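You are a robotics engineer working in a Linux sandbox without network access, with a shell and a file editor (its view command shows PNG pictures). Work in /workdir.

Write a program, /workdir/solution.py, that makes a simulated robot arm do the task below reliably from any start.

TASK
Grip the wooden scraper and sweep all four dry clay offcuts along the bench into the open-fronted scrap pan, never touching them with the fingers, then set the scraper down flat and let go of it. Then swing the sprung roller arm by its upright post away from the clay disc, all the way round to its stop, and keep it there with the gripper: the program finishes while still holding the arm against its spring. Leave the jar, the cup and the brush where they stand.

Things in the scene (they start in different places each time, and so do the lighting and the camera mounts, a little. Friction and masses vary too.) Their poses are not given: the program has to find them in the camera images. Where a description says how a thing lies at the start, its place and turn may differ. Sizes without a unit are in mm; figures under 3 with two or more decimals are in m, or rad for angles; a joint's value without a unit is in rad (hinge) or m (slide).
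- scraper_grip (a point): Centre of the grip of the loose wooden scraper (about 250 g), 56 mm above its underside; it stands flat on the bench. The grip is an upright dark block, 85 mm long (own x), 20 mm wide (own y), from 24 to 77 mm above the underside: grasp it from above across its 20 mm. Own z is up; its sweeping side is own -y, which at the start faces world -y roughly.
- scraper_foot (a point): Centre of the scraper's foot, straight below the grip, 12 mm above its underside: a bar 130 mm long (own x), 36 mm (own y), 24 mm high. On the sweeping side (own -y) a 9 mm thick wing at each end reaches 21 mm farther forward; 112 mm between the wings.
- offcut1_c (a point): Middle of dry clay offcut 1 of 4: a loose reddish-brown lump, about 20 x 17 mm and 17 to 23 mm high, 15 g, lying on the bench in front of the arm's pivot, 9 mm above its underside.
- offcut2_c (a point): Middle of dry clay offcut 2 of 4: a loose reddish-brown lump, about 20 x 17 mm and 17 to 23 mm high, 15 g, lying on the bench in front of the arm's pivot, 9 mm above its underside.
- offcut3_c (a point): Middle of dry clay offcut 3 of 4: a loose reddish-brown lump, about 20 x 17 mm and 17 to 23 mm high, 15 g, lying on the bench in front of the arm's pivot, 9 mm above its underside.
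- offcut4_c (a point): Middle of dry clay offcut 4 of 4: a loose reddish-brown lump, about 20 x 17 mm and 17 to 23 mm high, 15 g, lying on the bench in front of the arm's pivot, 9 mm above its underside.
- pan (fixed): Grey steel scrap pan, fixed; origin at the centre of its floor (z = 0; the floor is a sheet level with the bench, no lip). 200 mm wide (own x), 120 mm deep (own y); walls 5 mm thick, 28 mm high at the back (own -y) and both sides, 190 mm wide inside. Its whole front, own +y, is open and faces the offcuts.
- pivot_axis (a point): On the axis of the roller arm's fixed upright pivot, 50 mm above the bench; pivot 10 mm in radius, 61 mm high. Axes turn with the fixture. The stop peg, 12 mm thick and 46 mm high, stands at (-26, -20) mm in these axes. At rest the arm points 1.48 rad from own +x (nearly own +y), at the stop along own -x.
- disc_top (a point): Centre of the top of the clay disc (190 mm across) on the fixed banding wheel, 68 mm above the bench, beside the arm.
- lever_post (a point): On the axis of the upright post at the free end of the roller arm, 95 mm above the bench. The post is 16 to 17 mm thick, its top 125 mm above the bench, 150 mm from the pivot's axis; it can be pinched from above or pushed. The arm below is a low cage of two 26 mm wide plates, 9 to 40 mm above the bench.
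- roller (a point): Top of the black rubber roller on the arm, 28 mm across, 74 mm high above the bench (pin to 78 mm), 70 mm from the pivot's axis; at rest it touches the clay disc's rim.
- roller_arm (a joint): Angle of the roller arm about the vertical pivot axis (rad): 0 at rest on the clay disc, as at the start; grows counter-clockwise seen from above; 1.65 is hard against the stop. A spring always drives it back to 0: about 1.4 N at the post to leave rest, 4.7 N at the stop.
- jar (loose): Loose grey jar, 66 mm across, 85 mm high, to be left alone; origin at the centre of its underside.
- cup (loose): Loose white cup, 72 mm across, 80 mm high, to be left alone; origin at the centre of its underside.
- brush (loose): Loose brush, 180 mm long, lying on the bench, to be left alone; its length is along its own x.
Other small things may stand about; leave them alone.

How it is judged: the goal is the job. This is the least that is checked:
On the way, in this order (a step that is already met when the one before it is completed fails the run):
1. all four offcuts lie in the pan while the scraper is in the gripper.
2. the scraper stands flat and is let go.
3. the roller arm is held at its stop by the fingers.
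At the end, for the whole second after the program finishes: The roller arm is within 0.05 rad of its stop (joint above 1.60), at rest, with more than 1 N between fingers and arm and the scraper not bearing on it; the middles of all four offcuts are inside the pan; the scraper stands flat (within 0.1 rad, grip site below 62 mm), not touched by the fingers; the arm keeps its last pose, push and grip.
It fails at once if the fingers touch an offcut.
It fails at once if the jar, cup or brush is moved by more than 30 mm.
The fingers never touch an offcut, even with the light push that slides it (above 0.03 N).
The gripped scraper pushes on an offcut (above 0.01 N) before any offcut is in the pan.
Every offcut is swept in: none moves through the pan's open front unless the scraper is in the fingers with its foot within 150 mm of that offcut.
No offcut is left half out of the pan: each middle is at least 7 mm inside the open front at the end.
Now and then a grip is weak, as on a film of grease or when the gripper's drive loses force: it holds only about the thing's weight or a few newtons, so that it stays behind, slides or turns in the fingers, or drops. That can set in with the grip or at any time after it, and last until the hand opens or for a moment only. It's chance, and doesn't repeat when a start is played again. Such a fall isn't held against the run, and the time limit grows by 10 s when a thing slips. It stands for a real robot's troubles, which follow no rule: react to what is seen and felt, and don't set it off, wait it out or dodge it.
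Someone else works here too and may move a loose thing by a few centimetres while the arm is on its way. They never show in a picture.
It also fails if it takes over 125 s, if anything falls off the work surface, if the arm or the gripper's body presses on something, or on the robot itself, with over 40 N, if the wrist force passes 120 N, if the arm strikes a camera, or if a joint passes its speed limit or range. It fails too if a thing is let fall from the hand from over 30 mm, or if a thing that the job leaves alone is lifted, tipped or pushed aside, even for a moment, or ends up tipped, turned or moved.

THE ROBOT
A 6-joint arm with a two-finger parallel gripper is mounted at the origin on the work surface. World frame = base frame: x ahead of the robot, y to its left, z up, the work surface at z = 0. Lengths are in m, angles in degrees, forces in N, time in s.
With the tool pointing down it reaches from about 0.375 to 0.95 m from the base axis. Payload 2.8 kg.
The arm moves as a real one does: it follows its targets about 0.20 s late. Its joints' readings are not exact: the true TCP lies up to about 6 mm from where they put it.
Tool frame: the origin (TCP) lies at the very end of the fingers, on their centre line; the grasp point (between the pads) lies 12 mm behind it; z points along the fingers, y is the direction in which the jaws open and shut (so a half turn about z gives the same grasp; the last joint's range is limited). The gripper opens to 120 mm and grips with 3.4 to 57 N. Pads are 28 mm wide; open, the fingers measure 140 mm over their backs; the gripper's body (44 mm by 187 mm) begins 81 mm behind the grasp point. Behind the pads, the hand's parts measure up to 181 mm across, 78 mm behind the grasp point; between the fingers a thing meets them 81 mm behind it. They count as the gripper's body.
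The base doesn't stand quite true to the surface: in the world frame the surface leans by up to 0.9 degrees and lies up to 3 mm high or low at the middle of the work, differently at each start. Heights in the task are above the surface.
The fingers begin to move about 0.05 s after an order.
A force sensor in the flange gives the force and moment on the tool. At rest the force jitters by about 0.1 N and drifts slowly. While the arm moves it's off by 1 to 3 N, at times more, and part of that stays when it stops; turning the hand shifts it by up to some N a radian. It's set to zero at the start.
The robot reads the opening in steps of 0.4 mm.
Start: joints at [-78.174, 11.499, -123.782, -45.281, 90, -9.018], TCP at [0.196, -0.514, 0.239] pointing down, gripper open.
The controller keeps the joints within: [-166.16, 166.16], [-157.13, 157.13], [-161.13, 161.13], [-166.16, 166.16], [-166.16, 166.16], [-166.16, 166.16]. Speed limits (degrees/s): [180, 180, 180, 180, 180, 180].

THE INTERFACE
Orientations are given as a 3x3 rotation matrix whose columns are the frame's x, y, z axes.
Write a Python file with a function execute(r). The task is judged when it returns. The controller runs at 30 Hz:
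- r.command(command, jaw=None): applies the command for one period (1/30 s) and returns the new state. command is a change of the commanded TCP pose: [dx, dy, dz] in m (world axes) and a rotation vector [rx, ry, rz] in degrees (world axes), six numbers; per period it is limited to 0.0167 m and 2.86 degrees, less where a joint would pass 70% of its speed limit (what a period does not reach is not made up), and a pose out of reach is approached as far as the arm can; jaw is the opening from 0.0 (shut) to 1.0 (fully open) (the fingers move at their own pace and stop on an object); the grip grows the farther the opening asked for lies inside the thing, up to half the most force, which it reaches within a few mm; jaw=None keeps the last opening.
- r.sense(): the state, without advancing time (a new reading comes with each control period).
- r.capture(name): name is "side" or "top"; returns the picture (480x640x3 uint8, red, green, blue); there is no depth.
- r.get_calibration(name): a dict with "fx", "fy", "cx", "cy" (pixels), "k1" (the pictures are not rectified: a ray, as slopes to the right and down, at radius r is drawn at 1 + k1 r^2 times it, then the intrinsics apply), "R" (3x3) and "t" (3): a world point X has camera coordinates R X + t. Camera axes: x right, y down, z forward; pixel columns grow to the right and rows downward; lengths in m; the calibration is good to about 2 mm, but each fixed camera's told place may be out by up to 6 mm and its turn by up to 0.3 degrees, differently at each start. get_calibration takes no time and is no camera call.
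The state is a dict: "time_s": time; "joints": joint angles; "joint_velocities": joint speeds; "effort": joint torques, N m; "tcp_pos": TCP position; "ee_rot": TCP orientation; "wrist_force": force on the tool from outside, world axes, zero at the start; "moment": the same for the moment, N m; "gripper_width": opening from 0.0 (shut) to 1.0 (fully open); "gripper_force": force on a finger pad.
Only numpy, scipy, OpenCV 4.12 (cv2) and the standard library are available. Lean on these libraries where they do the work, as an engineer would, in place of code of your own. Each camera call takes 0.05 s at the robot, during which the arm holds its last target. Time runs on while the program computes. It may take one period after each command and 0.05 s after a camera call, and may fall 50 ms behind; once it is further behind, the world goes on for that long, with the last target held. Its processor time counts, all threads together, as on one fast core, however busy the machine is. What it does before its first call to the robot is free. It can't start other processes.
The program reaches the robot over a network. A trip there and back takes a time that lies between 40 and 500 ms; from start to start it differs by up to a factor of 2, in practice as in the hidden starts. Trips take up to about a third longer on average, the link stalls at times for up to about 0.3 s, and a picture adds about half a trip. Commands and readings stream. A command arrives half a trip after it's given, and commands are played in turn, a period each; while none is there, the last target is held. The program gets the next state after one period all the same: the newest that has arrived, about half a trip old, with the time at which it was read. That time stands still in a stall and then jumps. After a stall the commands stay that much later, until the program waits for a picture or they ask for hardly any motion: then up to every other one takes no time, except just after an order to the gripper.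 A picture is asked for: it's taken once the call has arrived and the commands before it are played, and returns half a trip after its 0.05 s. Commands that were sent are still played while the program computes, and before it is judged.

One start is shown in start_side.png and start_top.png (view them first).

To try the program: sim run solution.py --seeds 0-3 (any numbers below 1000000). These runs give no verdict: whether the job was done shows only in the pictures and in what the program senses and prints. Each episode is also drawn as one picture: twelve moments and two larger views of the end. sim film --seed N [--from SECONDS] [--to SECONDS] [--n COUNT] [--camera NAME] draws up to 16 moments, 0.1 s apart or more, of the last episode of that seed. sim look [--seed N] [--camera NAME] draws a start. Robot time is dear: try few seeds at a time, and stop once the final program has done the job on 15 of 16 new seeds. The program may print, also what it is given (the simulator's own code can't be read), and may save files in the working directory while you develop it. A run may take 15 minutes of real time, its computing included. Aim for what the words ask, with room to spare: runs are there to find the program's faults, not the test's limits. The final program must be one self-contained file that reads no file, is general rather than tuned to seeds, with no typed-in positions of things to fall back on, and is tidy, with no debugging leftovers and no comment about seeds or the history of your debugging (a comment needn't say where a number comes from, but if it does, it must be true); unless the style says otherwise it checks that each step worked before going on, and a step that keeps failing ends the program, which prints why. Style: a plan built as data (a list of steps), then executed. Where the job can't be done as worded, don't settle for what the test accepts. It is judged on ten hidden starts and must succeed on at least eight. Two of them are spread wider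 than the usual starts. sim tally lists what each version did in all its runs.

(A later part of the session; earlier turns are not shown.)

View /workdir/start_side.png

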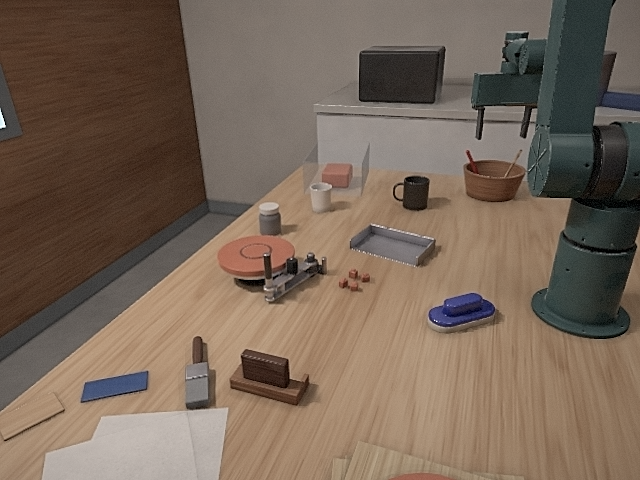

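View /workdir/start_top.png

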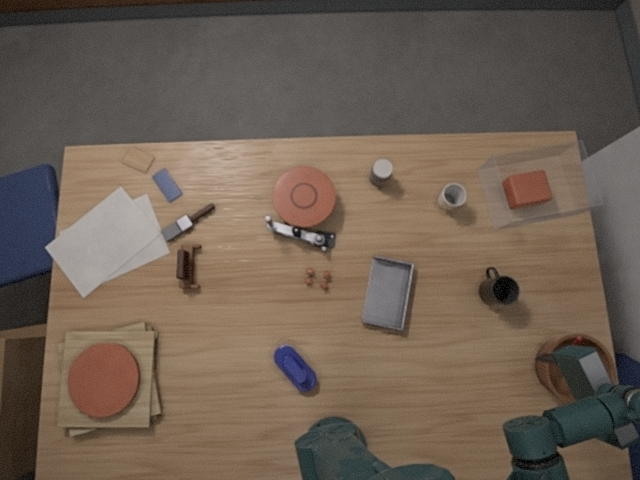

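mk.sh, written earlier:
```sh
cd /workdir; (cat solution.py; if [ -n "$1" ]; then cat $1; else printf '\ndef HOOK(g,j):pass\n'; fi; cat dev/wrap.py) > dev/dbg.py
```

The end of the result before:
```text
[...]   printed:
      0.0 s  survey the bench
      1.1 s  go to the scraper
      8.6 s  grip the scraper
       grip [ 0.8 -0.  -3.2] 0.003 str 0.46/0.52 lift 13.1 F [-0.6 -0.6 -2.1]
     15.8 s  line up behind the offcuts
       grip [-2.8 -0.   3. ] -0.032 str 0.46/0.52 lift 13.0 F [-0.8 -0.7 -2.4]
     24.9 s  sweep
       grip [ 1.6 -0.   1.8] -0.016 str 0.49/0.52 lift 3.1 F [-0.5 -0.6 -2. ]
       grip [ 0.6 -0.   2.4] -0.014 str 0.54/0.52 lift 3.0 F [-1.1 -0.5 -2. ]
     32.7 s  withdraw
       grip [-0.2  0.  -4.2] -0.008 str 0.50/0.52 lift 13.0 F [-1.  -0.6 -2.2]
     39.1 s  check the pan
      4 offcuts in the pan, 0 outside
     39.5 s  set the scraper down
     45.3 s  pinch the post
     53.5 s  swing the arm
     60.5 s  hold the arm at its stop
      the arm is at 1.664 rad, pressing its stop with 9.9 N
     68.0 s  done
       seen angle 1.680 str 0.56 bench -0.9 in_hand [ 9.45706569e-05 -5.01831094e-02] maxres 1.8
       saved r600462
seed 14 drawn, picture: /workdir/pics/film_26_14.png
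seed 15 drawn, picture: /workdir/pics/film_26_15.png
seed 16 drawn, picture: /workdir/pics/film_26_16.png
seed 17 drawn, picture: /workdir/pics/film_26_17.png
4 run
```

```bash
cd /workdir; python3 dev/sw.py r556629 53.3 58.5 5; echo;  python3 dev/sw.py r592147 51.6 57 5
```

```text
53.38 ang -0.010 r 146.0 z 109.5 yawerr 0.010 tilt [0.   0.09] Ftool [-0.4  0.7 -0.1] M [ 0.01  0.03 -0.02] w 50.1 gf 0.0
53.53 ang -0.010 r 146.0 z 109.4 yawerr 0.010 tilt [0.   0.09] Ftool [-0.2  1.  -0.5] M [-0.    0.03 -0.01] w 50.1 gf 0.0
53.68 ang -0.014 r 146.1 z 106.3 yawerr 0.014 tilt [-0.03 -0.02] Ftool [ 0.1  0.  -0.6] M [-0.    0.01 -0.  ] w 50.1 gf 0.0
53.88 ang -0.005 r 145.8 z 88.9 yawerr 0.005 tilt [0.02 0.23] Ftool [-0.3  0.4  0.2] M [-0.    0.02 -0.01] w 50.1 gf 0.0
54.06 ang -0.005 r 145.8 z 81.2 yawerr 0.005 tilt [0.02 0.22] Ftool [-0.3 -0.3 -0.3] M [ 0.01  0.02 -0.  ] w 50.1 gf 0.0
54.21 ang -0.008 r 145.9 z 80.7 yawerr 0.008 tilt [0.   0.11] Ftool [-0.   0.2 -0.7] M [ 0.    0.03 -0.  ] w 50.1 gf 0.0
54.39 ang -0.009 r 146.0 z 80.5 yawerr 0.009 tilt [-0.    0.09] Ftool [-0.4  0.2 -0.8] M [ 0.01  0.01 -0.01] w 50.1 gf 0.0
54.53 ang -0.009 r 146.0 z 80.4 yawerr 0.009 tilt [0.  0.1] Ftool [-0.1  0.3 -0.6] M [ 0.01  0.02 -0.02] w 50.1 gf 0.0
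54.72 ang 0.001 r 146.2 z 79.9 yawerr -0.001 tilt [-0.07  0.27] Ftool [  3.6  22.1 -21. ] M [-4.82  0.7  -0.13] w 16.8 gf 11.5
54.87 ang 0.006 r 146.2 z 79.9 yawerr -0.004 tilt [0.02 0.27] Ftool [  5.2  20.  -21.6] M [-4.22  0.99 -0.14] w 15.7 gf 28.4
55.04 ang 0.005 r 146.2 z 79.9 yawerr -0.004 tilt [-0.05  0.28] Ftool [  3.5  19.5 -21.5] M [-4.27  0.76 -0.15] w 15.7 gf 28.4
55.21 ang 0.005 r 146.2 z 79.9 yawerr -0.004 tilt [-0.05  0.28] Ftool [  4.1  20.5 -21.2] M [-4.27  0.79 -0.16] w 15.7 gf 28.4
55.35 ang 0.005 r 146.2 z 79.6 yawerr -0.005 tilt [-0.05  0.31] Ftool [  2.   14.  -11.7] M [-2.74  0.43 -0.08] w 17.6 gf 6.5
55.56 ang 0.005 r 146.2 z 79.4 yawerr -0.005 tilt [-0.06  0.33] Ftool [ 0.3  8.6 -5.5] M [-1.65  0.18 -0.06] w 18.7 gf 4.0
55.71 ang 0.005 r 146.2 z 79.3 yawerr -0.005 tilt [-0.07  0.33] Ftool [ 0.5  8.3 -5.7] M [-1.67  0.15 -0.05] w 18.7 gf 4.0
55.88 ang 0.007 r 146.3 z 79.4 yawerr 0.001 tilt [-0.09  0.3 ] Ftool [-0.5  5.7 -4.3] M [-1.21 -0.   -0.04] w 18.7 gf 2.9
56.05 ang 0.023 r 145.0 z 78.1 yawerr 0.005 tilt [-0.01  0.3 ] Ftool [ 0.8 -0.2 -0.1] M [ 0.02  0.07 -0.  ] w 18.7 gf 0.0
56.22 ang 0.065 r 144.8 z 77.6 yawerr 0.002 tilt [-0.1   0.35] Ftool [-1.  -2.4  0.5] M [ 0.34 -0.25 -0.01] w 18.7 gf 0.8
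56.38 ang 0.121 r 143.9 z 78.6 yawerr 0.001 tilt [-0.12  0.27] Ftool [-1.5 -2.8  0.7] M [ 0.37 -0.24 -0.  ] w 18.7 gf 0.9
56.55 ang 0.152 r 143.8 z 78.8 yawerr -0.002 tilt [-0.06  0.27] Ftool [-0.2 -2.6  1. ] M [ 0.36 -0.02  0.  ] w 18.7 gf 0.8
56.72 ang 0.072 r 144.5 z 83.1 yawerr 0.021 tilt [-0.07 -0.44] Ftool [ 1.  -1.4 -0.8] M [0.3  0.15 0.02] w 18.7 gf 0.6
56.85 ang 0.019 r 146.0 z 82.6 yawerr 0.030 tilt [-0.11 -0.4 ] Ftool [ 0.2  0.1 -0.3] M [0.02 0.07 0.  ] w 18.7 gf 0.0
57.06 ang 0.005 r 146.5 z 79.6 yawerr 0.021 tilt [-0.08  0.08] Ftool [ 0.9  7.4 -6.7] M [-1.56  0.23 -0.06] w 18.7 gf 3.7
57.22 ang 0.004 r 146.6 z 79.3 yawerr 0.020 tilt [-0.06  0.11] Ftool [ 1.1  9.  -7.9] M [-1.81  0.32 -0.07] w 18.7 gf 4.2
57.38 ang 0.004 r 146.6 z 79.3 yawerr 0.020 tilt [-0.06  0.12] Ftool [ 1.2  9.  -7.9] M [-1.86  0.32 -0.06] w 18.7 gf 4.4
57.55 ang 0.002 r 146.5 z 79.3 yawerr 0.021 tilt [-0.05  0.09] Ftool [ 0.1  1.5 -1.8] M [-0.36  0.13 -0.02] w 20.9 gf 0.7
57.72 ang -0.005 r 146.6 z 79.5 yawerr 0.014 tilt [-0.05  0.1 ] Ftool [ 0.1  0.5 -0.5] M [-0.    0.01 -0.  ] w 48.2 gf 0.0
57.88 ang -0.004 r 146.4 z 79.3 yawerr 0.007 tilt [0.01 0.18] Ftool [ 0.5  1.  -0.3] M [0.02 0.03 0.  ] w 50.1 gf 0.0
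58.04 ang -0.005 r 146.4 z 79.3 yawerr 0.005 tilt [0.01 0.2 ] Ftool [ 0.5  0.  -0.4] M [ 0.01  0.02 -0.  ] w 50.1 gf 0.0
58.22 ang -0.000 r 146.6 z 79.0 yawerr 0.001 tilt [-0.03  0.32] Ftool [  2.4  13.9 -14. ] M [-3.23  0.45 -0.08] w 19.1 gf 7.8
58.38 ang 0.006 r 146.7 z 78.9 yawerr -0.004 tilt [0.06 0.38] Ftool [  3.5  19.4 -18.6] M [-4.01  0.78 -0.11] w 15.7 gf 28.4

51.75 ang -0.013 r 149.3 z 108.7 yawerr 0.012 tilt [0.13 0.24] Ftool [-0.1  1.1 -0.9] M [-0.06 -0.   -0.03] w 50.1 gf 0.0
51.91 ang -0.008 r 149.1 z 96.6 yawerr 0.007 tilt [0.16 0.36] Ftool [ 0.3  1.1 -1.7] M [-0.08  0.   -0.02] w 50.1 gf 0.0
52.07 ang -0.002 r 148.8 z 84.6 yawerr 0.001 tilt [0.2  0.53] Ftool [-0.9  0.9  0.2] M [-0.04 -0.02 -0.02] w 50.1 gf 0.0
52.15 ang -0.004 r 148.9 z 82.5 yawerr 0.003 tilt [0.18 0.47] Ftool [ 0.1  2.2 -0.4] M [-0.1  -0.   -0.04] w 50.1 gf 0.0
52.42 ang -0.008 r 149.1 z 81.9 yawerr 0.007 tilt [0.15 0.34] Ftool [-0.1  1.3 -0.6] M [-0.08 -0.01 -0.03] w 50.1 gf 0.0
52.57 ang -0.007 r 149.1 z 81.7 yawerr 0.007 tilt [0.15 0.35] Ftool [ 0.3  1.4 -0.9] M [-0.08 -0.01 -0.03] w 50.1 gf 0.0
52.71 ang -0.007 r 149.1 z 81.7 yawerr 0.007 tilt [0.15 0.35] Ftool [ 0.2  1.6 -1. ] M [-0.09 -0.01 -0.03] w 36.6 gf 0.0
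52.92 ang 0.008 r 149.4 z 81.2 yawerr -0.007 tilt [0.15 0.53] Ftool [  6.4  25.1 -26.4] M [-5.13  1.32 -0.14] w 15.7 gf 28.5
53.08 ang 0.008 r 149.3 z 81.2 yawerr -0.008 tilt [0.09 0.55] Ftool [  5.7  25.1 -25.7] M [-5.13  1.08 -0.13] w 15.7 gf 28.5
53.25 ang 0.008 r 149.4 z 81.2 yawerr -0.008 tilt [0.11 0.54] Ftool [  5.2  25.  -25.4] M [-5.08  1.12 -0.12] w 15.7 gf 28.5
53.42 ang 0.009 r 149.4 z 80.5 yawerr -0.009 tilt [0.05 0.62] Ftool [  1.3  13.2 -10.7] M [-2.53  0.24 -0.05] w 18.3 gf 5.9
53.56 ang 0.008 r 149.4 z 80.5 yawerr -0.008 tilt [0.07 0.61] Ftool [ 1.8 12.  -8.6] M [-2.32  0.31 -0.06] w 18.7 gf 5.4
53.75 ang 0.008 r 149.4 z 80.5 yawerr -0.009 tilt [0.06 0.61] Ftool [ 1.5 12.4 -8.7] M [-2.33  0.27 -0.08] w 18.7 gf 5.4
53.91 ang 0.010 r 149.5 z 80.5 yawerr -0.006 tilt [0.03 0.57] Ftool [ 0.7  9.7 -8. ] M [-1.82  0.11 -0.04] w 18.7 gf 4.1
54.08 ang 0.028 r 147.8 z 78.6 yawerr -0.002 tilt [0.16 0.63] Ftool [ 1.2  1.5 -0.8] M [-0.06  0.07 -0.03] w 18.7 gf 0.0
54.23 ang 0.069 r 148.1 z 78.2 yawerr -0.003 tilt [0.15 0.68] Ftool [ 0.8 -1.   2. ] M [ 0.28  0.08 -0.01] w 18.7 gf 0.8
54.42 ang 0.124 r 148.6 z 79.7 yawerr -0.003 tilt [0.11 0.58] Ftool [0.5 0.  1.2] M [ 0.25  0.13 -0.  ] w 18.7 gf 0.8
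54.58 ang 0.116 r 149.1 z 80.6 yawerr -0.010 tilt [0.1  0.45] Ftool [1.3 2.  1.2] M [ 0.    0.14 -0.04] w 18.7 gf 0.6
54.75 ang 0.025 r 151.4 z 84.1 yawerr 0.023 tilt [-0.02 -0.18] Ftool [1.1 1.6 0.1] M [-0.03  0.1  -0.04] w 18.7 gf 0.0
54.92 ang 0.012 r 152.1 z 81.1 yawerr 0.015 tilt [0.04 0.24] Ftool [ 1.1  8.1 -6.3] M [-1.38  0.24 -0.05] w 18.7 gf 2.9
55.08 ang 0.010 r 152.2 z 80.5 yawerr 0.013 tilt [0.06 0.32] Ftool [ 1.7 11.2 -8.9] M [-2.    0.36 -0.05] w 18.7 gf 4.4
55.24 ang 0.009 r 152.2 z 80.5 yawerr 0.012 tilt [0.06 0.33] Ftool [ 1.7 11.7 -8.9] M [-2.06  0.41 -0.05] w 18.7 gf 4.6
55.40 ang 0.009 r 152.2 z 80.5 yawerr 0.012 tilt [0.06 0.33] Ftool [ 1.7 11.6 -9.2] M [-2.08  0.41 -0.04] w 18.7 gf 4.6
55.58 ang 0.009 r 152.2 z 80.5 yawerr 0.012 tilt [0.06 0.33] Ftool [ 1.9 11.4 -9.3] M [-2.08  0.41 -0.05] w 18.7 gf 4.6
55.73 ang 0.009 r 152.2 z 80.5 yawerr 0.012 tilt [0.06 0.33] Ftool [ 1.6 11.6 -9.2] M [-2.09  0.41 -0.05] w 18.7 gf 4.6
55.89 ang 0.009 r 152.2 z 80.5 yawerr 0.012 tilt [0.06 0.33] Ftool [ 1.8 11.7 -9.3] M [-2.09  0.41 -0.04] w 18.7 gf 4.6
56.08 ang 0.009 r 152.1 z 80.5 yawerr 0.012 tilt [0.06 0.33] Ftool [ 1.8 11.6 -9.1] M [-2.08  0.41 -0.04] w 18.7 gf 4.6
56.23 ang 0.009 r 152.2 z 80.5 yawerr 0.012 tilt [0.06 0.33] Ftool [ 1.6 11.5 -9.3] M [-2.08  0.42 -0.05] w 18.7 gf 4.6
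56.42 ang 0.009 r 152.2 z 80.5 yawerr 0.012 tilt [0.06 0.33] Ftool [ 1.6 11.5 -9.1] M [-2.09  0.4  -0.05] w 18.7 gf 4.6
56.58 ang 0.009 r 152.2 z 80.5 yawerr 0.012 tilt [0.06 0.33] Ftool [ 1.8 11.4 -9.2] M [-2.09  0.41 -0.04] w 18.7 gf 4.6
56.73 ang 0.005 r 152.2 z 80.5 yawerr 0.016 tilt [0.05 0.28] Ftool [-0.5  2.2 -0.1] M [-0.07 -0.03 -0.04] w 23.5 gf 0.0
56.89 ang 0.000 r 151.2 z 80.6 yawerr 0.008 tilt [0.08 0.36] Ftool [0.1 1.7 0.4] M [-0.07  0.01 -0.02] w 48.2 gf 0.0
```

```bash
cd /workdir; PYTHONPATH=dev python3 - <<'E'
from ed import *
import ed
rep('''POST_PLAY = 0.003 ''','''PINCH_ANGLE = 0.04    # a little ahead of the post, so that closing never jams the roller into the disc
POST_PLAY = 0.003 ''')
ed.s=ed.s.replace("post_pose(self.arm, 0, HOVER_HEIGHT)","post_pose(self.arm, PINCH_ANGLE, HOVER_HEIGHT)").replace("post_pose(self.arm, 0, height)","post_pose(self.arm, PINCH_ANGLE, height)")
rep("abs(self.angle(hand.target)) > 0.03:","self.angle(hand.target) > 2 * PINCH_ANGLE:")
rep("self.turn_arm(0.0)","self.turn_arm(PINCH_ANGLE)")
save()
E
cat > dev/h_common.py <<'E'

def inject(g, jobs, events):
    """events: (method, ticks of motion into it, ticks long, opening, hide from the program)"""
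    live = {}
    def wrapm(name, ev):
        orig = getattr(Job, name); used = []
        def m(self):
            if not used: used.append(1); live.update(ev=ev, n=0)
            return orig(self)
        g['PLAN'][:] = [s._replace(action=m) if s.action is orig else s for s in g['PLAN']]
    for ev in events: wrapm(ev[0], ev)
    tick = Hand.tick
    def t(self, pose=None, opening=None):
        if live:
            _, a, n, w, hide = live['ev']
            if pose is not None or live['n'] >= a: live['n'] += 1
            if live['n'] == a: opening = w; print('   INJECT', live['ev'])
            if live['n'] == a + n and w < .035: opening = 0.0
            tick(self, pose, opening)
            if hide and live['n'] >= a and self.state['gripper_width'] > .1:
                self.state = dict(self.state, gripper_force=28.5, gripper_width=.165)
            if live['n'] > a + n + 25: live.clear()
        else: tick(self, pose, opening)
    Hand.tick = t
E
(cat dev/h_common.py; echo "def HOOK(g,j): inject(g,j,[('line_up',14,30,.0215,True),('swing_arm',50,10,.04,False)])") > dev/h1.py
(cat dev/h_common.py; echo "def HOOK(g,j): inject(g,j,[('sweep',62,25,.0215,False),('withdraw',60,12,.0215,True)])") > dev/h2.py
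cat > dev/h3.py <<'E'

def HOOK(g,j):
    p=g['plan_lane'];n=[]
    def q(pan,off,ob):
        L=p(pan,off,ob)
        if not n:
            n.append(1);P=L.poses.copy()
            for k in(0,1):P[k]=shifted(P[k],-.05)
            P[1]=shifted(P[1],dy=-.02)
            return Lane(P,own(P[0],off)[:,0]<.043)
        return L
    g['plan_lane']=q
E
for t in "h1 14" "h2 16" "h3 18"; do set -- $t; sh dev/mk.sh dev/$1.py; cp dev/dbg.py dev/dbg_$1.py; sim run dev/dbg_$1.py --seeds $2-$2 | grep -v "^       hand"; done
```

```text
seed 14: ran (77.38 s, 1.25 s of it while the program computed)
  peaks (forces smoothed over 0.04 s; joint_speed as a share of its limit): {'wrist_N': 17.39, 'joint_speed': 0.27}
  printed:
      0.0 s  survey the bench
      0.8 s  go to the scraper
      8.2 s  grip the scraper
       grip [0.  0.  1.2] -0.021 str 0.50/0.55 lift 12.8 F [ 0.2 -0.4 -2.9]
     16.3 s  line up behind the offcuts
       INJECT ('line_up', 14, 30, 0.0215, True)
       grip [ 19.4   0.  -12. ] -0.017 str 0.56/0.55 lift 13.1 F [1.4 0.8 0.1]
      failed: the scraper has slid 19 mm, sunk 12 mm and tilted -0.02 rad in the fingers
     19.1 s  grip the scraper
       grip [ 0.4 -0.   1.4] -0.021 str 0.58/0.55 lift 13.0 F [ 0.5  0.6 -3.3]
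     25.6 s  line up behind the offcuts
       grip [ 0.6 -0.  -0.6] -0.005 str 0.55/0.55 lift 13.1 F [ 0.8 -0.1 -2.5]
     34.2 s  sweep
       grip [1.2 0.  2. ] -0.008 str 0.59/0.55 lift 3.0 F [-0.   0.2 -3. ]
       grip [1.  0.  3.2] -0.013 str 0.53/0.55 lift 3.5 F [ 0.3  0.7 -3.4]
     41.9 s  withdraw
       grip [-1.2  0.   0.8] 0.003 str 0.57/0.55 lift 13.6 F [ 1.  -0.3 -3. ]
     48.8 s  check the pan
      4 offcuts in the pan, 0 outside
     49.3 s  set the scraper down
     55.1 s  pinch the post
     62.8 s  swing the arm
       INJECT ('swing_arm', 50, 10, 0.04, False)
      failed: the spring has pushed the fingers open
     65.2 s  swing the arm
     70.5 s  hold the arm at its stop
      the arm is at 1.626 rad, pressing its stop with 11.2 N
     74.9 s  done
       seen angle 1.639 str 0.55 bench 1.0 in_hand [ 0.00088237 -0.05005479] maxres 2.6
       saved r556475
seed 14 drawn, picture: /workdir/pics/film_27_14.png
1 run
seed 16: ran (81.78 s, 1.66 s of it while the program computed)
  peaks (forces smoothed over 0.04 s; joint_speed as a share of its limit): {'wrist_N': 21.16, 'joint_speed': 0.26}; upsets: ['scraper was moved 20 mm at 5.1 s']
  printed:
      0.0 s  survey the bench
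      0.8 s  go to the scraper
      7.9 s  grip the scraper
       grip [0.4 0.  0.2] -0.021 str 0.61/0.64 lift 13.0 F [ 2.   1.3 -3. ]
     15.3 s  line up behind the offcuts
       grip [ 1.  -0.   1.2] -0.017 str 0.61/0.64 lift 13.5 F [ 1.9  1.2 -2.5]
     24.5 s  sweep
       INJECT ('sweep', 62, 25, 0.0215, False)
      failed: the grip is 20 mm wide at 1 N
     26.9 s  grip the scraper
       grip [-2.   0.   1.6] -0.002 str 0.60/0.64 lift 13.0 F [ 1.2  0.2 -2.7]
     33.3 s  sweep
       grip [-2.8  0.   3.8] -0.003 str 0.64/0.64 lift 2.8 F [ 1.6  2.3 -2.7]
       grip [-0.4  0.   3.6] -0.027 str 0.68/0.64 lift 3.0 F [ 1.9  2.1 -2.6]
     39.9 s  withdraw
       INJECT ('withdraw', 60, 12, 0.0215, True)
       grip [ -1.8  -0.  -11. ] -0.003 str 0.63/0.64 lift 13.4 F [ 2.5  0.8 -1.4]
      failed: the scraper has slid -2 mm, sunk 11 mm and tilted -0.00 rad in the fingers
     44.4 s  grip the scraper
       grip [-1.4  0.   1.8] -0.003 str 0.62/0.64 lift 13.2 F [ 1.5  1.4 -2.7]
     50.1 s  withdraw
       grip [-1.6 -0.   1. ] -0.003 str 0.62/0.64 lift 12.9 F [ 1.8  1.7 -2.4]
     53.6 s  check the pan
      4 offcuts in the pan, 0 outside
     54.1 s  set the scraper down
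     59.7 s  pinch the post
     67.5 s  swing the arm
     73.0 s  hold the arm at its stop
      the arm is at 1.651 rad, pressing its stop with 11.3 N
     79.4 s  done
       seen angle 1.667 str 0.62 bench 0.7 in_hand [-0.00128024 -0.04913118] maxres 2.2
       saved r591665
seed 16 drawn, picture: /workdir/pics/film_28_16.png
1 run
seed 18: ran (95.87 s, 2.19 s of it while the program computed)
  peaks (forces smoothed over 0.04 s; joint_speed as a share of its limit): {'wrist_N': 20.43, 'joint_speed': 0.23}; upsets: ['scraper was moved 35 mm at 6.1 s']
  printed:
      0.0 s  survey the bench
      0.9 s  go to the scraper
      8.1 s  grip the scraper
       grip [-0.4 -0.   0.8] -0.008 str 0.48/0.52 lift 12.9 F [ 0.5 -1.9 -2.5]
     16.1 s  line up behind the offcuts
       grip [ 0.6 -0.   0. ] -0.021 str 0.48/0.52 lift 13.0 F [ 0.3 -2.2 -2.8]
     23.6 s  sweep
       grip [-1.  -0.   1.4] 0.003 str 0.50/0.52 lift 3.0 F [ 0.3 -2.  -3.4]
       grip [-0.   0.   2.2] -0.029 str 0.57/0.52 lift 3.7 F [ 0.3 -2.4 -2.1]
     31.7 s  withdraw
       grip [-0.8 -0.   1.4] 0.0 str 0.51/0.52 lift 13.0 F [ 0.7 -2.7 -3. ]
     39.5 s  check the pan
      2 offcuts in the pan, 2 outside
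      failed: not all offcuts are in the pan
     40.1 s  line up behind the offcuts
       grip [1. 0. 2.] -0.008 str 0.47/0.52 lift 13.0 F [ 0.4 -2.8 -2.7]
     48.9 s  sweep
       grip [-1.  -0.   1.8] 0.011 str 0.50/0.52 lift 3.3 F [ 0.2 -2.4 -3.1]
       grip [ 0.4  0.  -2. ] 0.005 str 0.57/0.52 lift 3.0 F [-0.1 -1.7 -2.9]
     56.5 s  withdraw
       grip [-0.8  0.   1. ] 0.0 str 0.51/0.52 lift 13.0 F [ 0.4 -2.1 -2.4]
     63.0 s  check the pan
      4 offcuts in the pan, 0 outside
     63.6 s  set the scraper down
     69.9 s  pinch the post
     78.1 s  swing the arm
     85.0 s  hold the arm at its stop
      the arm is at 1.679 rad, pressing its stop with 13.0 N
     93.2 s  done
       seen angle 1.662 str 0.55 bench -1.1 in_hand [-0.00099394 -0.05005691] maxres 1.5
       saved r593457
seed 18 drawn, picture: /workdir/pics/film_29_18.png
1 run
```

```bash
cd /workdir; wc -l solution.py; awk 'length>120{print FILENAME": "FNR}' solution.py; sed -n '/^# -* the robot/,$p' solution.py
```

View /workdir/pics/film_29_18.png

```text
1207 solution.py
solution.py: 237
solution.py: 1063
# ------------------------------------------------------------------ the robot

RATE = 30
FREE_SPEED, CARRY_SPEED, SWEEP_SPEED, CREEP_SPEED = 0.30, 0.11, 0.07, 0.004
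BUMP_FORCE = 15.0


class Hand:
    """Moves the gripper, pointing down at the bench, by poses in bench coordinates."""

    def __init__(self, robot, frames):
        self.robot, self.frames = robot, frames
        self.state = robot.sense()
        self.forces = deque([self.state["wrist_force"]], maxlen=12)
        self.resume_from_reading()

    def resume_from_reading(self):
        """Take the pose that is read as the one commanded: for a hand at rest, touching nothing."""
        self.position, self.rotation = np.array(self.state["tcp_pos"]), np.array(self.state["ee_rot"])

    def as_pose(self, position, rotation):
        x, y, z = self.frames.to_bench(position)
        return np.array([x, y, np.arctan2(rotation[1, 0], rotation[0, 0]), z])

    @property
    def target(self):
        return self.as_pose(self.position, self.rotation)

    @property
    def pose(self):
        return self.as_pose(self.state["tcp_pos"], self.state["ee_rot"])

    @property
    def opening(self):
        return self.state["gripper_width"] * FULL_OPENING

    @property
    def shape(self):
        return hand_shape(self.opening) + WRIST, self.pose

    def force(self, readings=5):
        return np.median(list(self.forces)[-readings:], 0)

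    def tick(self, pose=None, opening=None):
        """One control period, toward a pose if one is given."""
        move, twist = np.zeros(3), np.zeros(3)
        if pose is not None:
            c, s = unit(pose[2])
            rotation = self.frames.lean @ [[c, s, 0], [s, -c, 0], [0, 0, -1]]
            move = self.frames.to_robot(pose[[0, 1, 3]]) - self.position
            twist = Rotation.from_matrix(rotation @ self.rotation.T).as_rotvec()
            move /= max(1, np.linalg.norm(move) / 0.016)
            twist /= max(1, np.linalg.norm(twist) / 0.045)
            self.position = self.position + move
            self.rotation = Rotation.from_rotvec(twist).as_matrix() @ self.rotation
        before = self.state["time_s"]
        jaw = None if opening is None else opening / FULL_OPENING
        self.state = self.robot.command([*move, *np.degrees(twist)], jaw)
        if self.state["time_s"] != before:
            self.forces.append(self.state["wrist_force"])

    def wait(self, seconds, until=lambda: False, watch=None):
        for _ in range(round(seconds * RATE)):
            self.tick()
            if watch:
                watch()
            if until():
                return True
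        return False

    def settle(self, watch=None, tolerance=0.003):
        """Wait until the readings show the hand at its target and at rest."""
        def arrived():
            near = np.linalg.norm(self.state["tcp_pos"] - self.position) < tolerance
            return near and np.abs(self.state["joint_velocities"]).max() < 0.8
        self.wait(2.0, arrived, watch)

    def trace(self, path, length, speed, watch=None):
        """Follow path(share), for share from 0 to 1, starting and stopping gently."""
        count = int(RATE * max(1.2 * length / speed + 0.1, 2.2 * np.sqrt(length))) + 1
        pace = np.minimum(np.arange(1, count + 1), np.arange(count, 0, -1)).clip(0, max(8, count / 6))
        for share in np.cumsum(pace) / pace.sum():
            self.tick(path(share))
            if watch:
                watch()

    def go(self, poses, speed, watch=None, limit=BUMP_FORCE, settle=True):
        """Move through poses in straight legs; stop and yield if the hand meets something."""
        guard = self.guard(limit, watch)
        for pose in poses:
            start = self.target
            change = pose - start
            change[2] = wrap(change[2])
            self.trace(lambda share: start + share * change, extent(change), speed, guard)
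        if settle:
            self.settle(guard)

    def guard(self, limit, watch=None):
        free = self.force(12)

        def check():
            push = self.force(3) - free
            if np.linalg.norm(push) > limit:
                x, y, z = 0.005 * push / np.linalg.norm(push)
                self.go([self.pose + [x, y, 0, max(z, 0)]], FREE_SPEED, limit=np.inf)
                raise Failure("the hand met something in its way")
            if watch:
                watch()
        return check

    def swing_to(self, pose):
        """A long move high above the bench, round the robot's base."""
        ends = [np.array([np.hypot(*p[:2]), np.arctan2(p[1], p[0]), *p[2:]]) for p in (self.target, pose)]

        def path(share):
            radius, bearing, yaw, height = ends[0] + share * (ends[1] - ends[0])
            return np.array([*(radius * unit(bearing)), yaw, height])
        self.trace(path, extent(np.diff([path(share) for share in np.linspace(0, 1, 9)], axis=0)).sum(), FREE_SPEED)

    def creep(self, path, length, felt):
        """Follow path(way) slowly; return the pose read when felt() comes true, or None."""
        for way in np.arange(0, length, CREEP_SPEED / RATE):
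            self.tick(path(way))
            if felt():
                return self.pose
        return self.pose if self.wait(1.0, felt) else None

    def open(self, opening):
        self.tick(opening=opening)
        if not self.wait(3.0, lambda: abs(self.opening - opening) < 0.003):
            raise Failure("the fingers did not open")

    def close(self):
        self.tick(opening=0.0)
        self.wait(2.5, lambda: self.state["gripper_force"] > 20 or self.opening < 0.005)
        self.wait(0.2)

    def grips(self, width):
        return abs(self.opening - width) < 0.004 and self.state["gripper_force"] > 12


# ------------------------------------------------------------------ the job

TRAVEL_HEIGHT, HOVER_HEIGHT, GRASP_HEIGHT, PINCH_HEIGHT = 0.22, 0.15, 0.050, 0.088     # of the fingertips
CARRY_LIFT, SWEEP_LIFT = 0.013, 0.003                                                  # of the scraper
RELEASE_OPENING = 0.050
PINCH_ANGLE = 0.04    # a little ahead of the post, so that closing never jams the roller into the disc
POST_PLAY = 0.003     # while the arm swings the post is free to slide on the pads, so that nothing binds


class WeightLost(Exception):
    """The wrist no longer feels the scraper hanging: a reason to look."""


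class Job:
    def __init__(self, robot):
        self.robot = robot
        self.frames = Frames({name: robot.get_calibration(name) for name in ("top", "side")})
        self.hand = Hand(robot, self.frames)
        self.home = self.hand.pose
        self.arm = self.pan = self.scraper = self.offcuts = None     # where things were last seen
        self.first_views = self.solid = self.clutter = None
        self.scraper_strength = 0.0     # how well the scraper's shape fits the side picture
        self.in_hand = None             # the scraper's place along the pads and below the fingertips
        self.grasp_opening = RELEASE_OPENING
        self.lane = None                # what is left of the sweep under way
        self.bench_height = 0.0         # correction from touching the bench

    # ---- seeing

    def look(self, *names):
        views = [View(self.frames.cameras[name], self.robot.capture(name)) for name in names]
        self.hand.tick()
        return views

    def add_landmark(self, views, poses, point):
        pixels = [(view.camera, view.camera.project(place(pose, [point])[0])) for view, pose in zip(views, poses)]
        self.frames.landmarks.append((place(poses[0], [point])[0], pixels))

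    def adjust_frames(self):
        """Bring the frames up to date, and the fixed things' poses with them."""
        self.frames.adjust()
        near = dict(x=0.012, y=0.012, yaw=0.03)
        self.arm = fit(self.first_views, ARM + DISC, self.arm, **near).pose
        self.arm = fit(self.first_views, ARM, self.arm, x=0.002, y=0.002, yaw=0.015, blockers=[(DISC, self.arm)]).pose
        self.pan = fit(self.first_views, PAN, self.pan, **near).pose
        self.solid = distance_map([(FIXTURE, self.arm), (PAN_WALLS, self.pan)])

    def sight_hand(self, top, side):
        """Compare the hand in the pictures with the robot's reading of it."""
        pose, shape = self.hand.pose, hand_shape(self.hand.opening)
        across_sight = "xy"[np.abs(own(pose, side.camera.eye[:2])).argmin()]
        for view, height, axes in ((top, 0.16, "xy"), (side, 0.11, across_sight + "z")):
            seen = fit([view], shape, pose, blockers=[(WRIST, pose)], **dict.fromkeys(axes, 0.02))
            if seen.strength > 0.35:
                read, drawn = (place(p, [[0, 0, height]])[0] for p in (pose, seen.pose))
                self.frames.sightings.append((self.frames.to_robot(read), view.camera, view.camera.project(drawn)))
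        self.adjust_frames()

    def sight_gripped_scraper(self):
        """The gripped scraper, while it still stands, shows where on the bench the jaws' middle is."""
        side, = self.look("side")
        pose = self.hand.pose
        guess = shifted(at_height(pose, 0), own(pose, self.scraper[:2])[0])
        seen = fit([side], SCRAPER, guess, x=0.008, y=0.012, blockers=[self.hand.shape])
        if seen.strength > 0.65 * self.scraper_strength:
            below = place(seen.pose, [[own(seen.pose, pose[:2])[0], 0, 0]])[0]
            self.frames.footings.append((self.hand.state["tcp_pos"], side.camera, side.camera.project(below)))
            self.scraper = seen.pose
            self.adjust_frames()

    def see_offcuts(self, top, scraper):
        return find_offcuts(top, self.pan, self.arm, [(SCRAPER, scraper), self.hand.shape])

    def refresh_offcuts(self, top, scraper):
        """Take over the offcuts that show, keep those that are hidden; tell whether any has moved."""
        seen = self.see_offcuts(top, scraper)
        apart = np.linalg.norm(seen[:, None] - self.offcuts, axis=-1)
        new, old = optimize.linear_sum_assignment(apart ** 1.5)
        self.offcuts[old] = seen[new]
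        return (apart[new, old][~in_pan(self.pan, seen[new], 0.015)] > 0.009).any()

    def see_standing_scraper(self, side):
        found = find_scraper([side], WORKSPACE & within(self.scraper[:2], 0.14), [self.hand.shape])
        if found.strength < 0.72 * self.scraper_strength:
            raise Failure("the scraper is not to be seen standing near the hand")
        self.scraper = found.pose
        return self.scraper

    # ---- holding the scraper

    def held(self, hand_pose):
        """The scraper's pose for a pose of the hand."""
        return shifted(hand_pose, self.in_hand[0], dz=self.in_hand[1] - self.bench_height)

    def holding(self, scraper_pose):
        """The hand's pose for a pose of the scraper."""
        return shifted(scraper_pose, -self.in_hand[0], dz=self.bench_height - self.in_hand[1])

    def feel_grip(self):
        self.scraper = at_height(self.held(self.hand.pose), 0)
        if not self.hand.grips(GRIP_WIDTH):
            raise Slip(f"the grip is {self.hand.opening * 1e3:.0f} mm wide at {self.hand.state['gripper_force']:.0f} N")

    def see_grip(self):
        """Check in the side picture that the scraper sits in the fingers as it did."""
        side, = self.look("side")
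        self.feel_grip()
        expected = self.held(self.hand.pose)
        seen = fit([side], SCRAPER, expected, x=0.024, z=0.012, tilt=0.12, blockers=[self.hand.shape])
        slid, _, sunk = own(expected, seen.pose[[0, 1, 3]]) * [1, 1, -1]
        if seen.strength < 0.65 * self.scraper_strength or abs(slid) > 0.008 or sunk > 0.007 or abs(seen.tilt) > 0.07:
            raise Slip(f"the scraper has slid {slid * 1e3:.0f} mm, sunk {sunk * 1e3:.0f} mm "
                       f"and tilted {seen.tilt:.2f} rad in the fingers")
        self.in_hand[0] += slid / 2

    def carry(self, poses, speed):
        """Move the scraper through poses. When its weight is missed, stop and see why:
        it has slipped, it rides on the bench, or the force reading has drifted."""
        left, hanging, patience = list(poses), self.hand.force(12)[2], 1.8

        def watch():
            self.feel_grip()
            if self.hand.force(12)[2] - hanging > patience:
                raise WeightLost

        while left:
            try:
                self.hand.go([self.holding(left[0])], speed, watch, settle=len(left) == 1)
                del left[0]
            except WeightLost:
                self.hand.settle()
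                self.see_grip()
                if self.hand.force()[2] - hanging > 4.0 and self.held(self.hand.target)[3] < CARRY_LIFT / 2:
                    self.bench_height += 0.002
                    self.hand.go([shifted(self.hand.target, dz=0.002)], speed, limit=np.inf)
                self.hand.wait(0.4)
                hanging, patience = self.hand.force(12)[2], patience + 0.4

    def carry_to(self, goal):
        start = self.held(self.hand.target)
        solid = np.minimum(self.solid, distance_map(lumps_at(self.offcuts)))
        route = plan_route(at_height(start, 0), goal, solid, self.clutter)
        lift = [start] if start[3] < CARRY_LIFT - 0.002 else []
        self.carry([at_height(pose, CARRY_LIFT) for pose in [*lift, *route]], CARRY_SPEED)

    def touch_bench(self, quickly=0.0):
        """Lower the scraper, the first bit quickly, until it stands.
        Return the hand's pose then, or None if nothing was felt."""
        self.hand.wait(0.2)
        start, hanging = shifted(self.hand.target, dz=-quickly), self.hand.force(12)[2]
        self.hand.go([start], SWEEP_SPEED, settle=False)
        contact = self.hand.creep(lambda way: shifted(start, dz=-way), self.held(start)[3] + 0.008,
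                                  lambda: self.hand.force()[2] - hanging > 4.0)
        if contact is None:
            return None
        contact = at_height(start, contact[3])
        self.hand.go([contact], SWEEP_SPEED, limit=np.inf, settle=False)
        return contact

    # ---- steps

    def survey(self):
        top, side = views = self.first_views = self.look("top", "side")
        self.arm = find_arm(top)
        self.pan = find_pan(top, self.arm)
        side_arm = fit([side], ARM + DISC, self.arm, x=0.036, y=0.028).pose
        side_pan = fit([side], PAN, self.pan + side_arm - self.arm, x=0.012, y=0.02).pose
        arms = [fit([view], ARM, pose, x=0.003, y=0.003, blockers=[(DISC, pose)]).pose
                for view, pose in zip(views, (self.arm, side_arm))]
        self.frames.landmarks.clear()
        self.add_landmark(views, arms, [0.09, 0, 0.05])
        self.add_landmark(views, (self.pan, side_pan), [0, 0, 0.015])
        self.frames.adjust()
        self.locate_loose_things(top, side)
        fits = [fit([view], SCRAPER, self.scraper, x=0.004, y=0.004) for view in views]
        self.scraper_strength = fits[1].strength
        self.add_landmark(views, [result.pose for result in fits], [0, 0, 0.035])
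        self.adjust_frames()
        known = [(FIXTURE, self.arm), (PAN, self.pan), (SCRAPER, self.scraper)]
        self.clutter = find_clutter(top, known, self.offcuts)

    def locate_loose_things(self, top, side):
        found = find_scraper([top, side], WORKSPACE)
        if found.strength < 0.33:
            raise Failure("the scraper is not to be seen standing on the bench")
        self.scraper = found.pose
        if self.offcuts is not None:
            self.refresh_offcuts(top, self.scraper)
            return
        offcuts = self.see_offcuts(top, self.scraper)
        if len(offcuts) < OFFCUT_COUNT:
            raise Failure(f"only {len(offcuts)} offcuts show")
        self.offcuts = offcuts[:OFFCUT_COUNT]

    def approach_scraper(self):
        self.hand.tick(opening=RELEASE_OPENING)
        self.hand.swing_to(at_height(self.scraper, TRAVEL_HEIGHT))
        self.hand.go([at_height(self.scraper, HOVER_HEIGHT)], FREE_SPEED, settle=False)
        self.hand.settle(tolerance=0.012)
        self.hand.wait(0.3)
        top, side = self.look("top", "side")
        self.hand.resume_from_reading()
        self.sight_hand(top, side)
        self.refresh_offcuts(top, self.see_standing_scraper(side))

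    def lower_onto_grip(self, grasp):
        """Come down in stages, so that a finger that lands on something presses it only lightly."""
        hand = self.hand
        hand.go([at_height(hand.target, HOVER_HEIGHT)], FREE_SPEED, settle=False)
        hand.tick(opening=self.grasp_opening)
        hand.go([at_height(grasp, HOVER_HEIGHT)], FREE_SPEED, settle=False)
        if np.linalg.norm(post_pose(self.arm, 0, 0)[:2] - grasp[:2]) < 0.075:
            hand.go([at_height(grasp, POST_TOP - 0.008)], CARRY_SPEED, limit=8)
        hand.go([at_height(grasp, GRIP_TOP + 0.015)], CARRY_SPEED, limit=10)
        before = self.scraper
        if extent(self.see_standing_scraper(*self.look("side")) - before) > 0.007:
            raise Failure("the scraper has been moved")
        for height in (GRIP_TOP - 0.008, GRASP_HEIGHT):
            hand.go([at_height(grasp, height)], CARRY_SPEED, limit=8)

    def grip_scraper(self):
        hand = self.hand
        grasp, self.grasp_opening = plan_grasp(self.scraper, self.arm)
        offset = own(hand.target, self.scraper[:2])
        between = abs(offset[0]) < 0.03 and abs(offset[1]) < 0.01 and abs(hand.target[2] - grasp[2]) < 0.15
        if between and hand.target[3] < GRIP_TOP:
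            hand.go([at_height(grasp, GRASP_HEIGHT)], SWEEP_SPEED)
        else:
            self.lower_onto_grip(grasp)
        hand.close()
        if hand.grips(GRIP_WIDTH) and not self.frames.footings:
            self.sight_gripped_scraper()
        self.in_hand = np.array([own(hand.pose, self.scraper[:2])[0], self.bench_height - hand.pose[3]])
        self.feel_grip()
        hand.go([shifted(hand.target, dz=CARRY_LIFT)], SWEEP_SPEED, self.feel_grip)
        self.see_grip()

    def line_up(self):
        self.refresh_offcuts(*self.look("top"), self.held(self.hand.pose))
        outside = ~in_pan(self.pan, self.offcuts, 0.015)
        if not outside.any():
            raise Failure("the offcuts that are missing from the pan are nowhere to be seen")
        lane = plan_lane(self.pan, self.offcuts[outside], np.minimum(self.solid, self.clutter - 0.01))
        caught = outside.copy()
        caught[outside] = lane.caught
        self.lane = Lane(list(lane.poses[1:]), caught)
        self.carry_to(lane.poses[0])
        self.see_grip()
        if self.refresh_offcuts(*self.look("top"), self.held(self.hand.pose)):
            raise Failure("an offcut has been moved")
        contact = self.touch_bench(quickly=CARRY_LIFT / 2)
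        if contact is None or abs(self.held(contact)[3]) > 0.008:
            raise Slip("the scraper did not meet the bench where it should")
        self.bench_height += self.held(contact)[3]
        self.hand.go([shifted(contact, dz=SWEEP_LIFT)], SWEEP_SPEED, limit=np.inf)
        self.hand.wait(0.3)

    def sweep(self):
        poses = self.lane.poses
        self.carry([at_height(self.held(self.hand.target), SWEEP_LIFT)], SWEEP_SPEED)
        if len(poses) > 1:
            ahead = [pose for pose in poses[:-1] if own(self.scraper, pose[:2])[1] < -0.003]
            self.carry([at_height(pose, SWEEP_LIFT) for pose in ahead], SWEEP_SPEED)
            self.see_grip()
            del poses[:-1]
        self.carry([at_height(poses[0], SWEEP_LIFT)], SWEEP_SPEED)
        self.see_grip()

    def withdraw(self):
        here = self.held(self.hand.target)
        if self.lane:
            pushed = own(here, self.offcuts[self.lane.caught]).clip([-0.04, -1], [0.04, -FOOT_FRONT - OFFCUT_RADIUS])
            self.offcuts[self.lane.caught] = place(here, pushed)
        back = MOUTH + 0.02 - own(self.pan, here[:2])[1]
        back = max(back, 0.04 if self.lane else 0)
        self.lane = None
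        if back > 0:
            self.carry([at_height(shifted(here, dy=back), CARRY_LIFT)], CARRY_SPEED)
        solid = np.minimum(self.solid, distance_map(lumps_at(self.offcuts)))
        self.carry_to(plan_stand(self.pan, self.arm, solid, self.clutter))
        self.see_grip()

    def check_pan(self):
        seen = self.see_offcuts(*self.look("top"), self.held(self.hand.pose))
        inside = in_pan(self.pan, seen) & (own(self.pan, seen)[:, 1] < PAN_FRONT - 0.015)
        print(f"  {inside.sum()} offcuts in the pan, {(~inside).sum()} outside")
        left = seen[~inside][:OFFCUT_COUNT]
        self.offcuts = np.vstack([left, np.tile(self.pan[:2], (OFFCUT_COUNT - len(left), 1))])
        if len(left) or inside.sum() < OFFCUT_COUNT - 1:      # lumps in a tight heap may count one short
            raise Failure("not all offcuts are in the pan")

    def set_down(self):
        hand = self.hand
        self.touch_bench(quickly=CARRY_LIFT / 2)
        self.scraper = at_height(self.held(hand.target), 0)
        hand.open(RELEASE_OPENING)
        hand.wait(0.3)
        hand.go([at_height(hand.target, HOVER_HEIGHT)], FREE_SPEED)
        self.see_standing_scraper(*self.look("side"))

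    def pinch_post(self):
        hand = self.hand
        hand.go([post_pose(self.arm, PINCH_ANGLE, HOVER_HEIGHT)], 0.12)
        hand.wait(0.2)
        self.sight_hand(*self.look("top", "side"))
        hand.go([post_pose(self.arm, PINCH_ANGLE, HOVER_HEIGHT)], CARRY_SPEED, settle=False)
        for height in (POST_TOP - 0.008, PINCH_HEIGHT):
            hand.go([post_pose(self.arm, PINCH_ANGLE, height)], CARRY_SPEED, limit=8)
        hand.close()
        self.feel_post()

    def feel_post(self):
        if not self.hand.grips(POST_WIDTH):
            raise Failure(f"the pinch is {self.hand.opening * 1e3:.0f} mm wide at {self.hand.state['gripper_force']:.0f} N")

    def angle(self, hand_pose):
        """The roller arm's joint angle if the hand, at that pose, holds the post."""
        return np.arctan2(*own(self.arm, hand_pose[:2])[::-1])

    def turn_arm(self, goal, watch=None):
        start = self.angle(self.hand.target)
        self.hand.trace(lambda share: post_pose(self.arm, start + share * (goal - start), PINCH_HEIGHT),
                        abs(goal - start) * POST_RADIUS, SWEEP_SPEED, watch)

    def feel_play(self):
        if self.hand.opening > POST_WIDTH + POST_PLAY + 0.004:
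            raise Failure("the spring has pushed the fingers open")

    def swing_arm(self):
        hand = self.hand
        hand.tick(opening=hand.opening + POST_PLAY)
        hand.wait(0.3)
        self.turn_arm(STOP_ANGLE - 0.06, hand.guard(25, self.feel_play))
        hand.settle(self.feel_play, tolerance=0.006)
        hand.wait(0.5, watch=self.feel_play)
        if hand.state["gripper_force"] < 0.8:
            raise Failure("the spring is not felt on the fingers")

    def hold_at_stop(self):
        hand = self.hand
        start, spring, spring_on_pads = self.angle(hand.target), hand.force(12), hand.state["gripper_force"]
        give = start - self.angle(hand.pose)
        onward = unit(self.arm[2] + STOP_ANGLE + np.pi / 2)

        def at_stop():
            self.feel_play()
            return hand.state["gripper_force"] > spring_on_pads + 2

        contact = hand.creep(lambda way: post_pose(self.arm, start + way / POST_RADIUS, PINCH_HEIGHT), 0.025, at_stop)
        if contact is None:
            raise Failure("the stop was not felt")
        goal = self.angle(contact) + give + 0.0015 / POST_RADIUS
        self.turn_arm(goal)
        hand.close()
        for _ in range(5):
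            hand.wait(1.2, watch=self.feel_post)
            reached, press = self.angle(hand.pose), (spring - hand.force())[:2] @ onward
            print(f"  the arm is at {reached:.3f} rad, pressing its stop with {press:.1f} N")
            if abs(reached - STOP_ANGLE) > 0.08:
                raise Failure("the arm is held up away from its stop")
            if 6 < press < 17:
                return
            goal += np.clip((11 - press) / 3e3, -0.003, 0.003) / POST_RADIUS
            self.turn_arm(goal)
        raise Failure("the push on the stop does not settle")

    # ---- recoveries

    def find_scraper_again(self):
        """Look for the scraper near the hand; failing that, everywhere, with the robot out of the way."""
        hand = self.hand
        try:
            self.see_standing_scraper(*self.look("side"))
        except Failure:
            hand.go([at_height(hand.target, TRAVEL_HEIGHT)], FREE_SPEED)
            hand.swing_to(self.home)
            hand.settle()
            self.locate_loose_things(*self.look("top", "side"))
            hand.swing_to(at_height(self.scraper, TRAVEL_HEIGHT))

    def let_go(self):
        """Stand the scraper on the bench if it is in the fingers, open them and find the scraper again."""
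        hand = self.hand
        hand.settle()
        if self.in_hand is not None and abs(hand.opening - GRIP_WIDTH) < 0.005:
            self.touch_bench()
        else:
            hand.go([at_height(hand.target, max(hand.target[3], HOVER_HEIGHT))], CARRY_SPEED, limit=np.inf)
        hand.open(plan_grasp(self.scraper, self.arm)[1])
        hand.wait(0.3)
        self.find_scraper_again()

    def leave_post(self):
        """Take the arm back to rest and rise from the post."""
        hand = self.hand
        if hand.target[3] < POST_TOP and self.angle(hand.target) > 2 * PINCH_ANGLE:
            hand.open(POST_WIDTH + POST_PLAY)
            self.turn_arm(PINCH_ANGLE)
            hand.settle()
        hand.open(RELEASE_OPENING)
        hand.go([at_height(hand.target, HOVER_HEIGHT)], CARRY_SPEED, limit=np.inf)

    def renew_pinch(self):
        """Open and close the fingers, short of the stop; if the post is not in them then, fetch it again."""
        hand = self.hand
        hand.tick(opening=RELEASE_OPENING)
        self.turn_arm(min(self.angle(hand.target), STOP_ANGLE - 0.1))
        hand.settle(tolerance=0.006)
        hand.open(RELEASE_OPENING)
        hand.close()
        if not hand.grips(POST_WIDTH):
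            self.leave_post()
            self.pinch_post()


# A step raises Failure if it did not work. Then its recovery runs and the plan goes on at the step
# named by retry. A Slip in any step has the scraper put down and gripped anew, and the step goes on.
Step = namedtuple("Step", "name action recovery retry tries")
GRIP = Step("grip the scraper", Job.grip_scraper, Job.let_go, "grip the scraper", 5)
PLAN = [
    Step("survey the bench", Job.survey, None, "survey the bench", 3),
    Step("go to the scraper", Job.approach_scraper, Job.let_go, "grip the scraper", 2),
    GRIP,
    Step("line up behind the offcuts", Job.line_up, None, "line up behind the offcuts", 4),
    Step("sweep", Job.sweep, None, "withdraw", 4),
    Step("withdraw", Job.withdraw, None, "withdraw", 4),
    Step("check the pan", Job.check_pan, None, "line up behind the offcuts", 4),
    Step("set the scraper down", Job.set_down, None, "set the scraper down", 1),
    Step("pinch the post", Job.pinch_post, Job.leave_post, "pinch the post", 3),
    Step("swing the arm", Job.swing_arm, Job.renew_pinch, "swing the arm", 3),
    Step("hold the arm at its stop", Job.hold_at_stop, Job.renew_pinch, "swing the arm", 3),
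]


def execute(r):
    job, failures, todo = Job(r), Counter(), list(PLAN)
    names = [step.name for step in PLAN]
    recovery = None
    while todo:
        step = todo[0]
        print(f"{job.hand.state['time_s']:5.1f} s  {step.name}")
        try:
            if recovery:
                recovery(job)
            recovery = None
            step.action(job)
            del todo[0]
        except Failure as failure:
            print(f"  failed: {failure}")
            failures[step.name] += 1
            if failures[step.name] >= step.tries:
                print(f"giving up: '{step.name}' keeps failing")
                return
            if isinstance(failure, Slip):
                recovery, todo = Job.let_go, todo if step is GRIP else [GRIP] + todo
            else:
                recovery, todo = step.recovery, todo if step.retry == step.name else PLAN[names.index(step.retry):]
    print(f"{job.hand.state['time_s']:5.1f} s  done")
```

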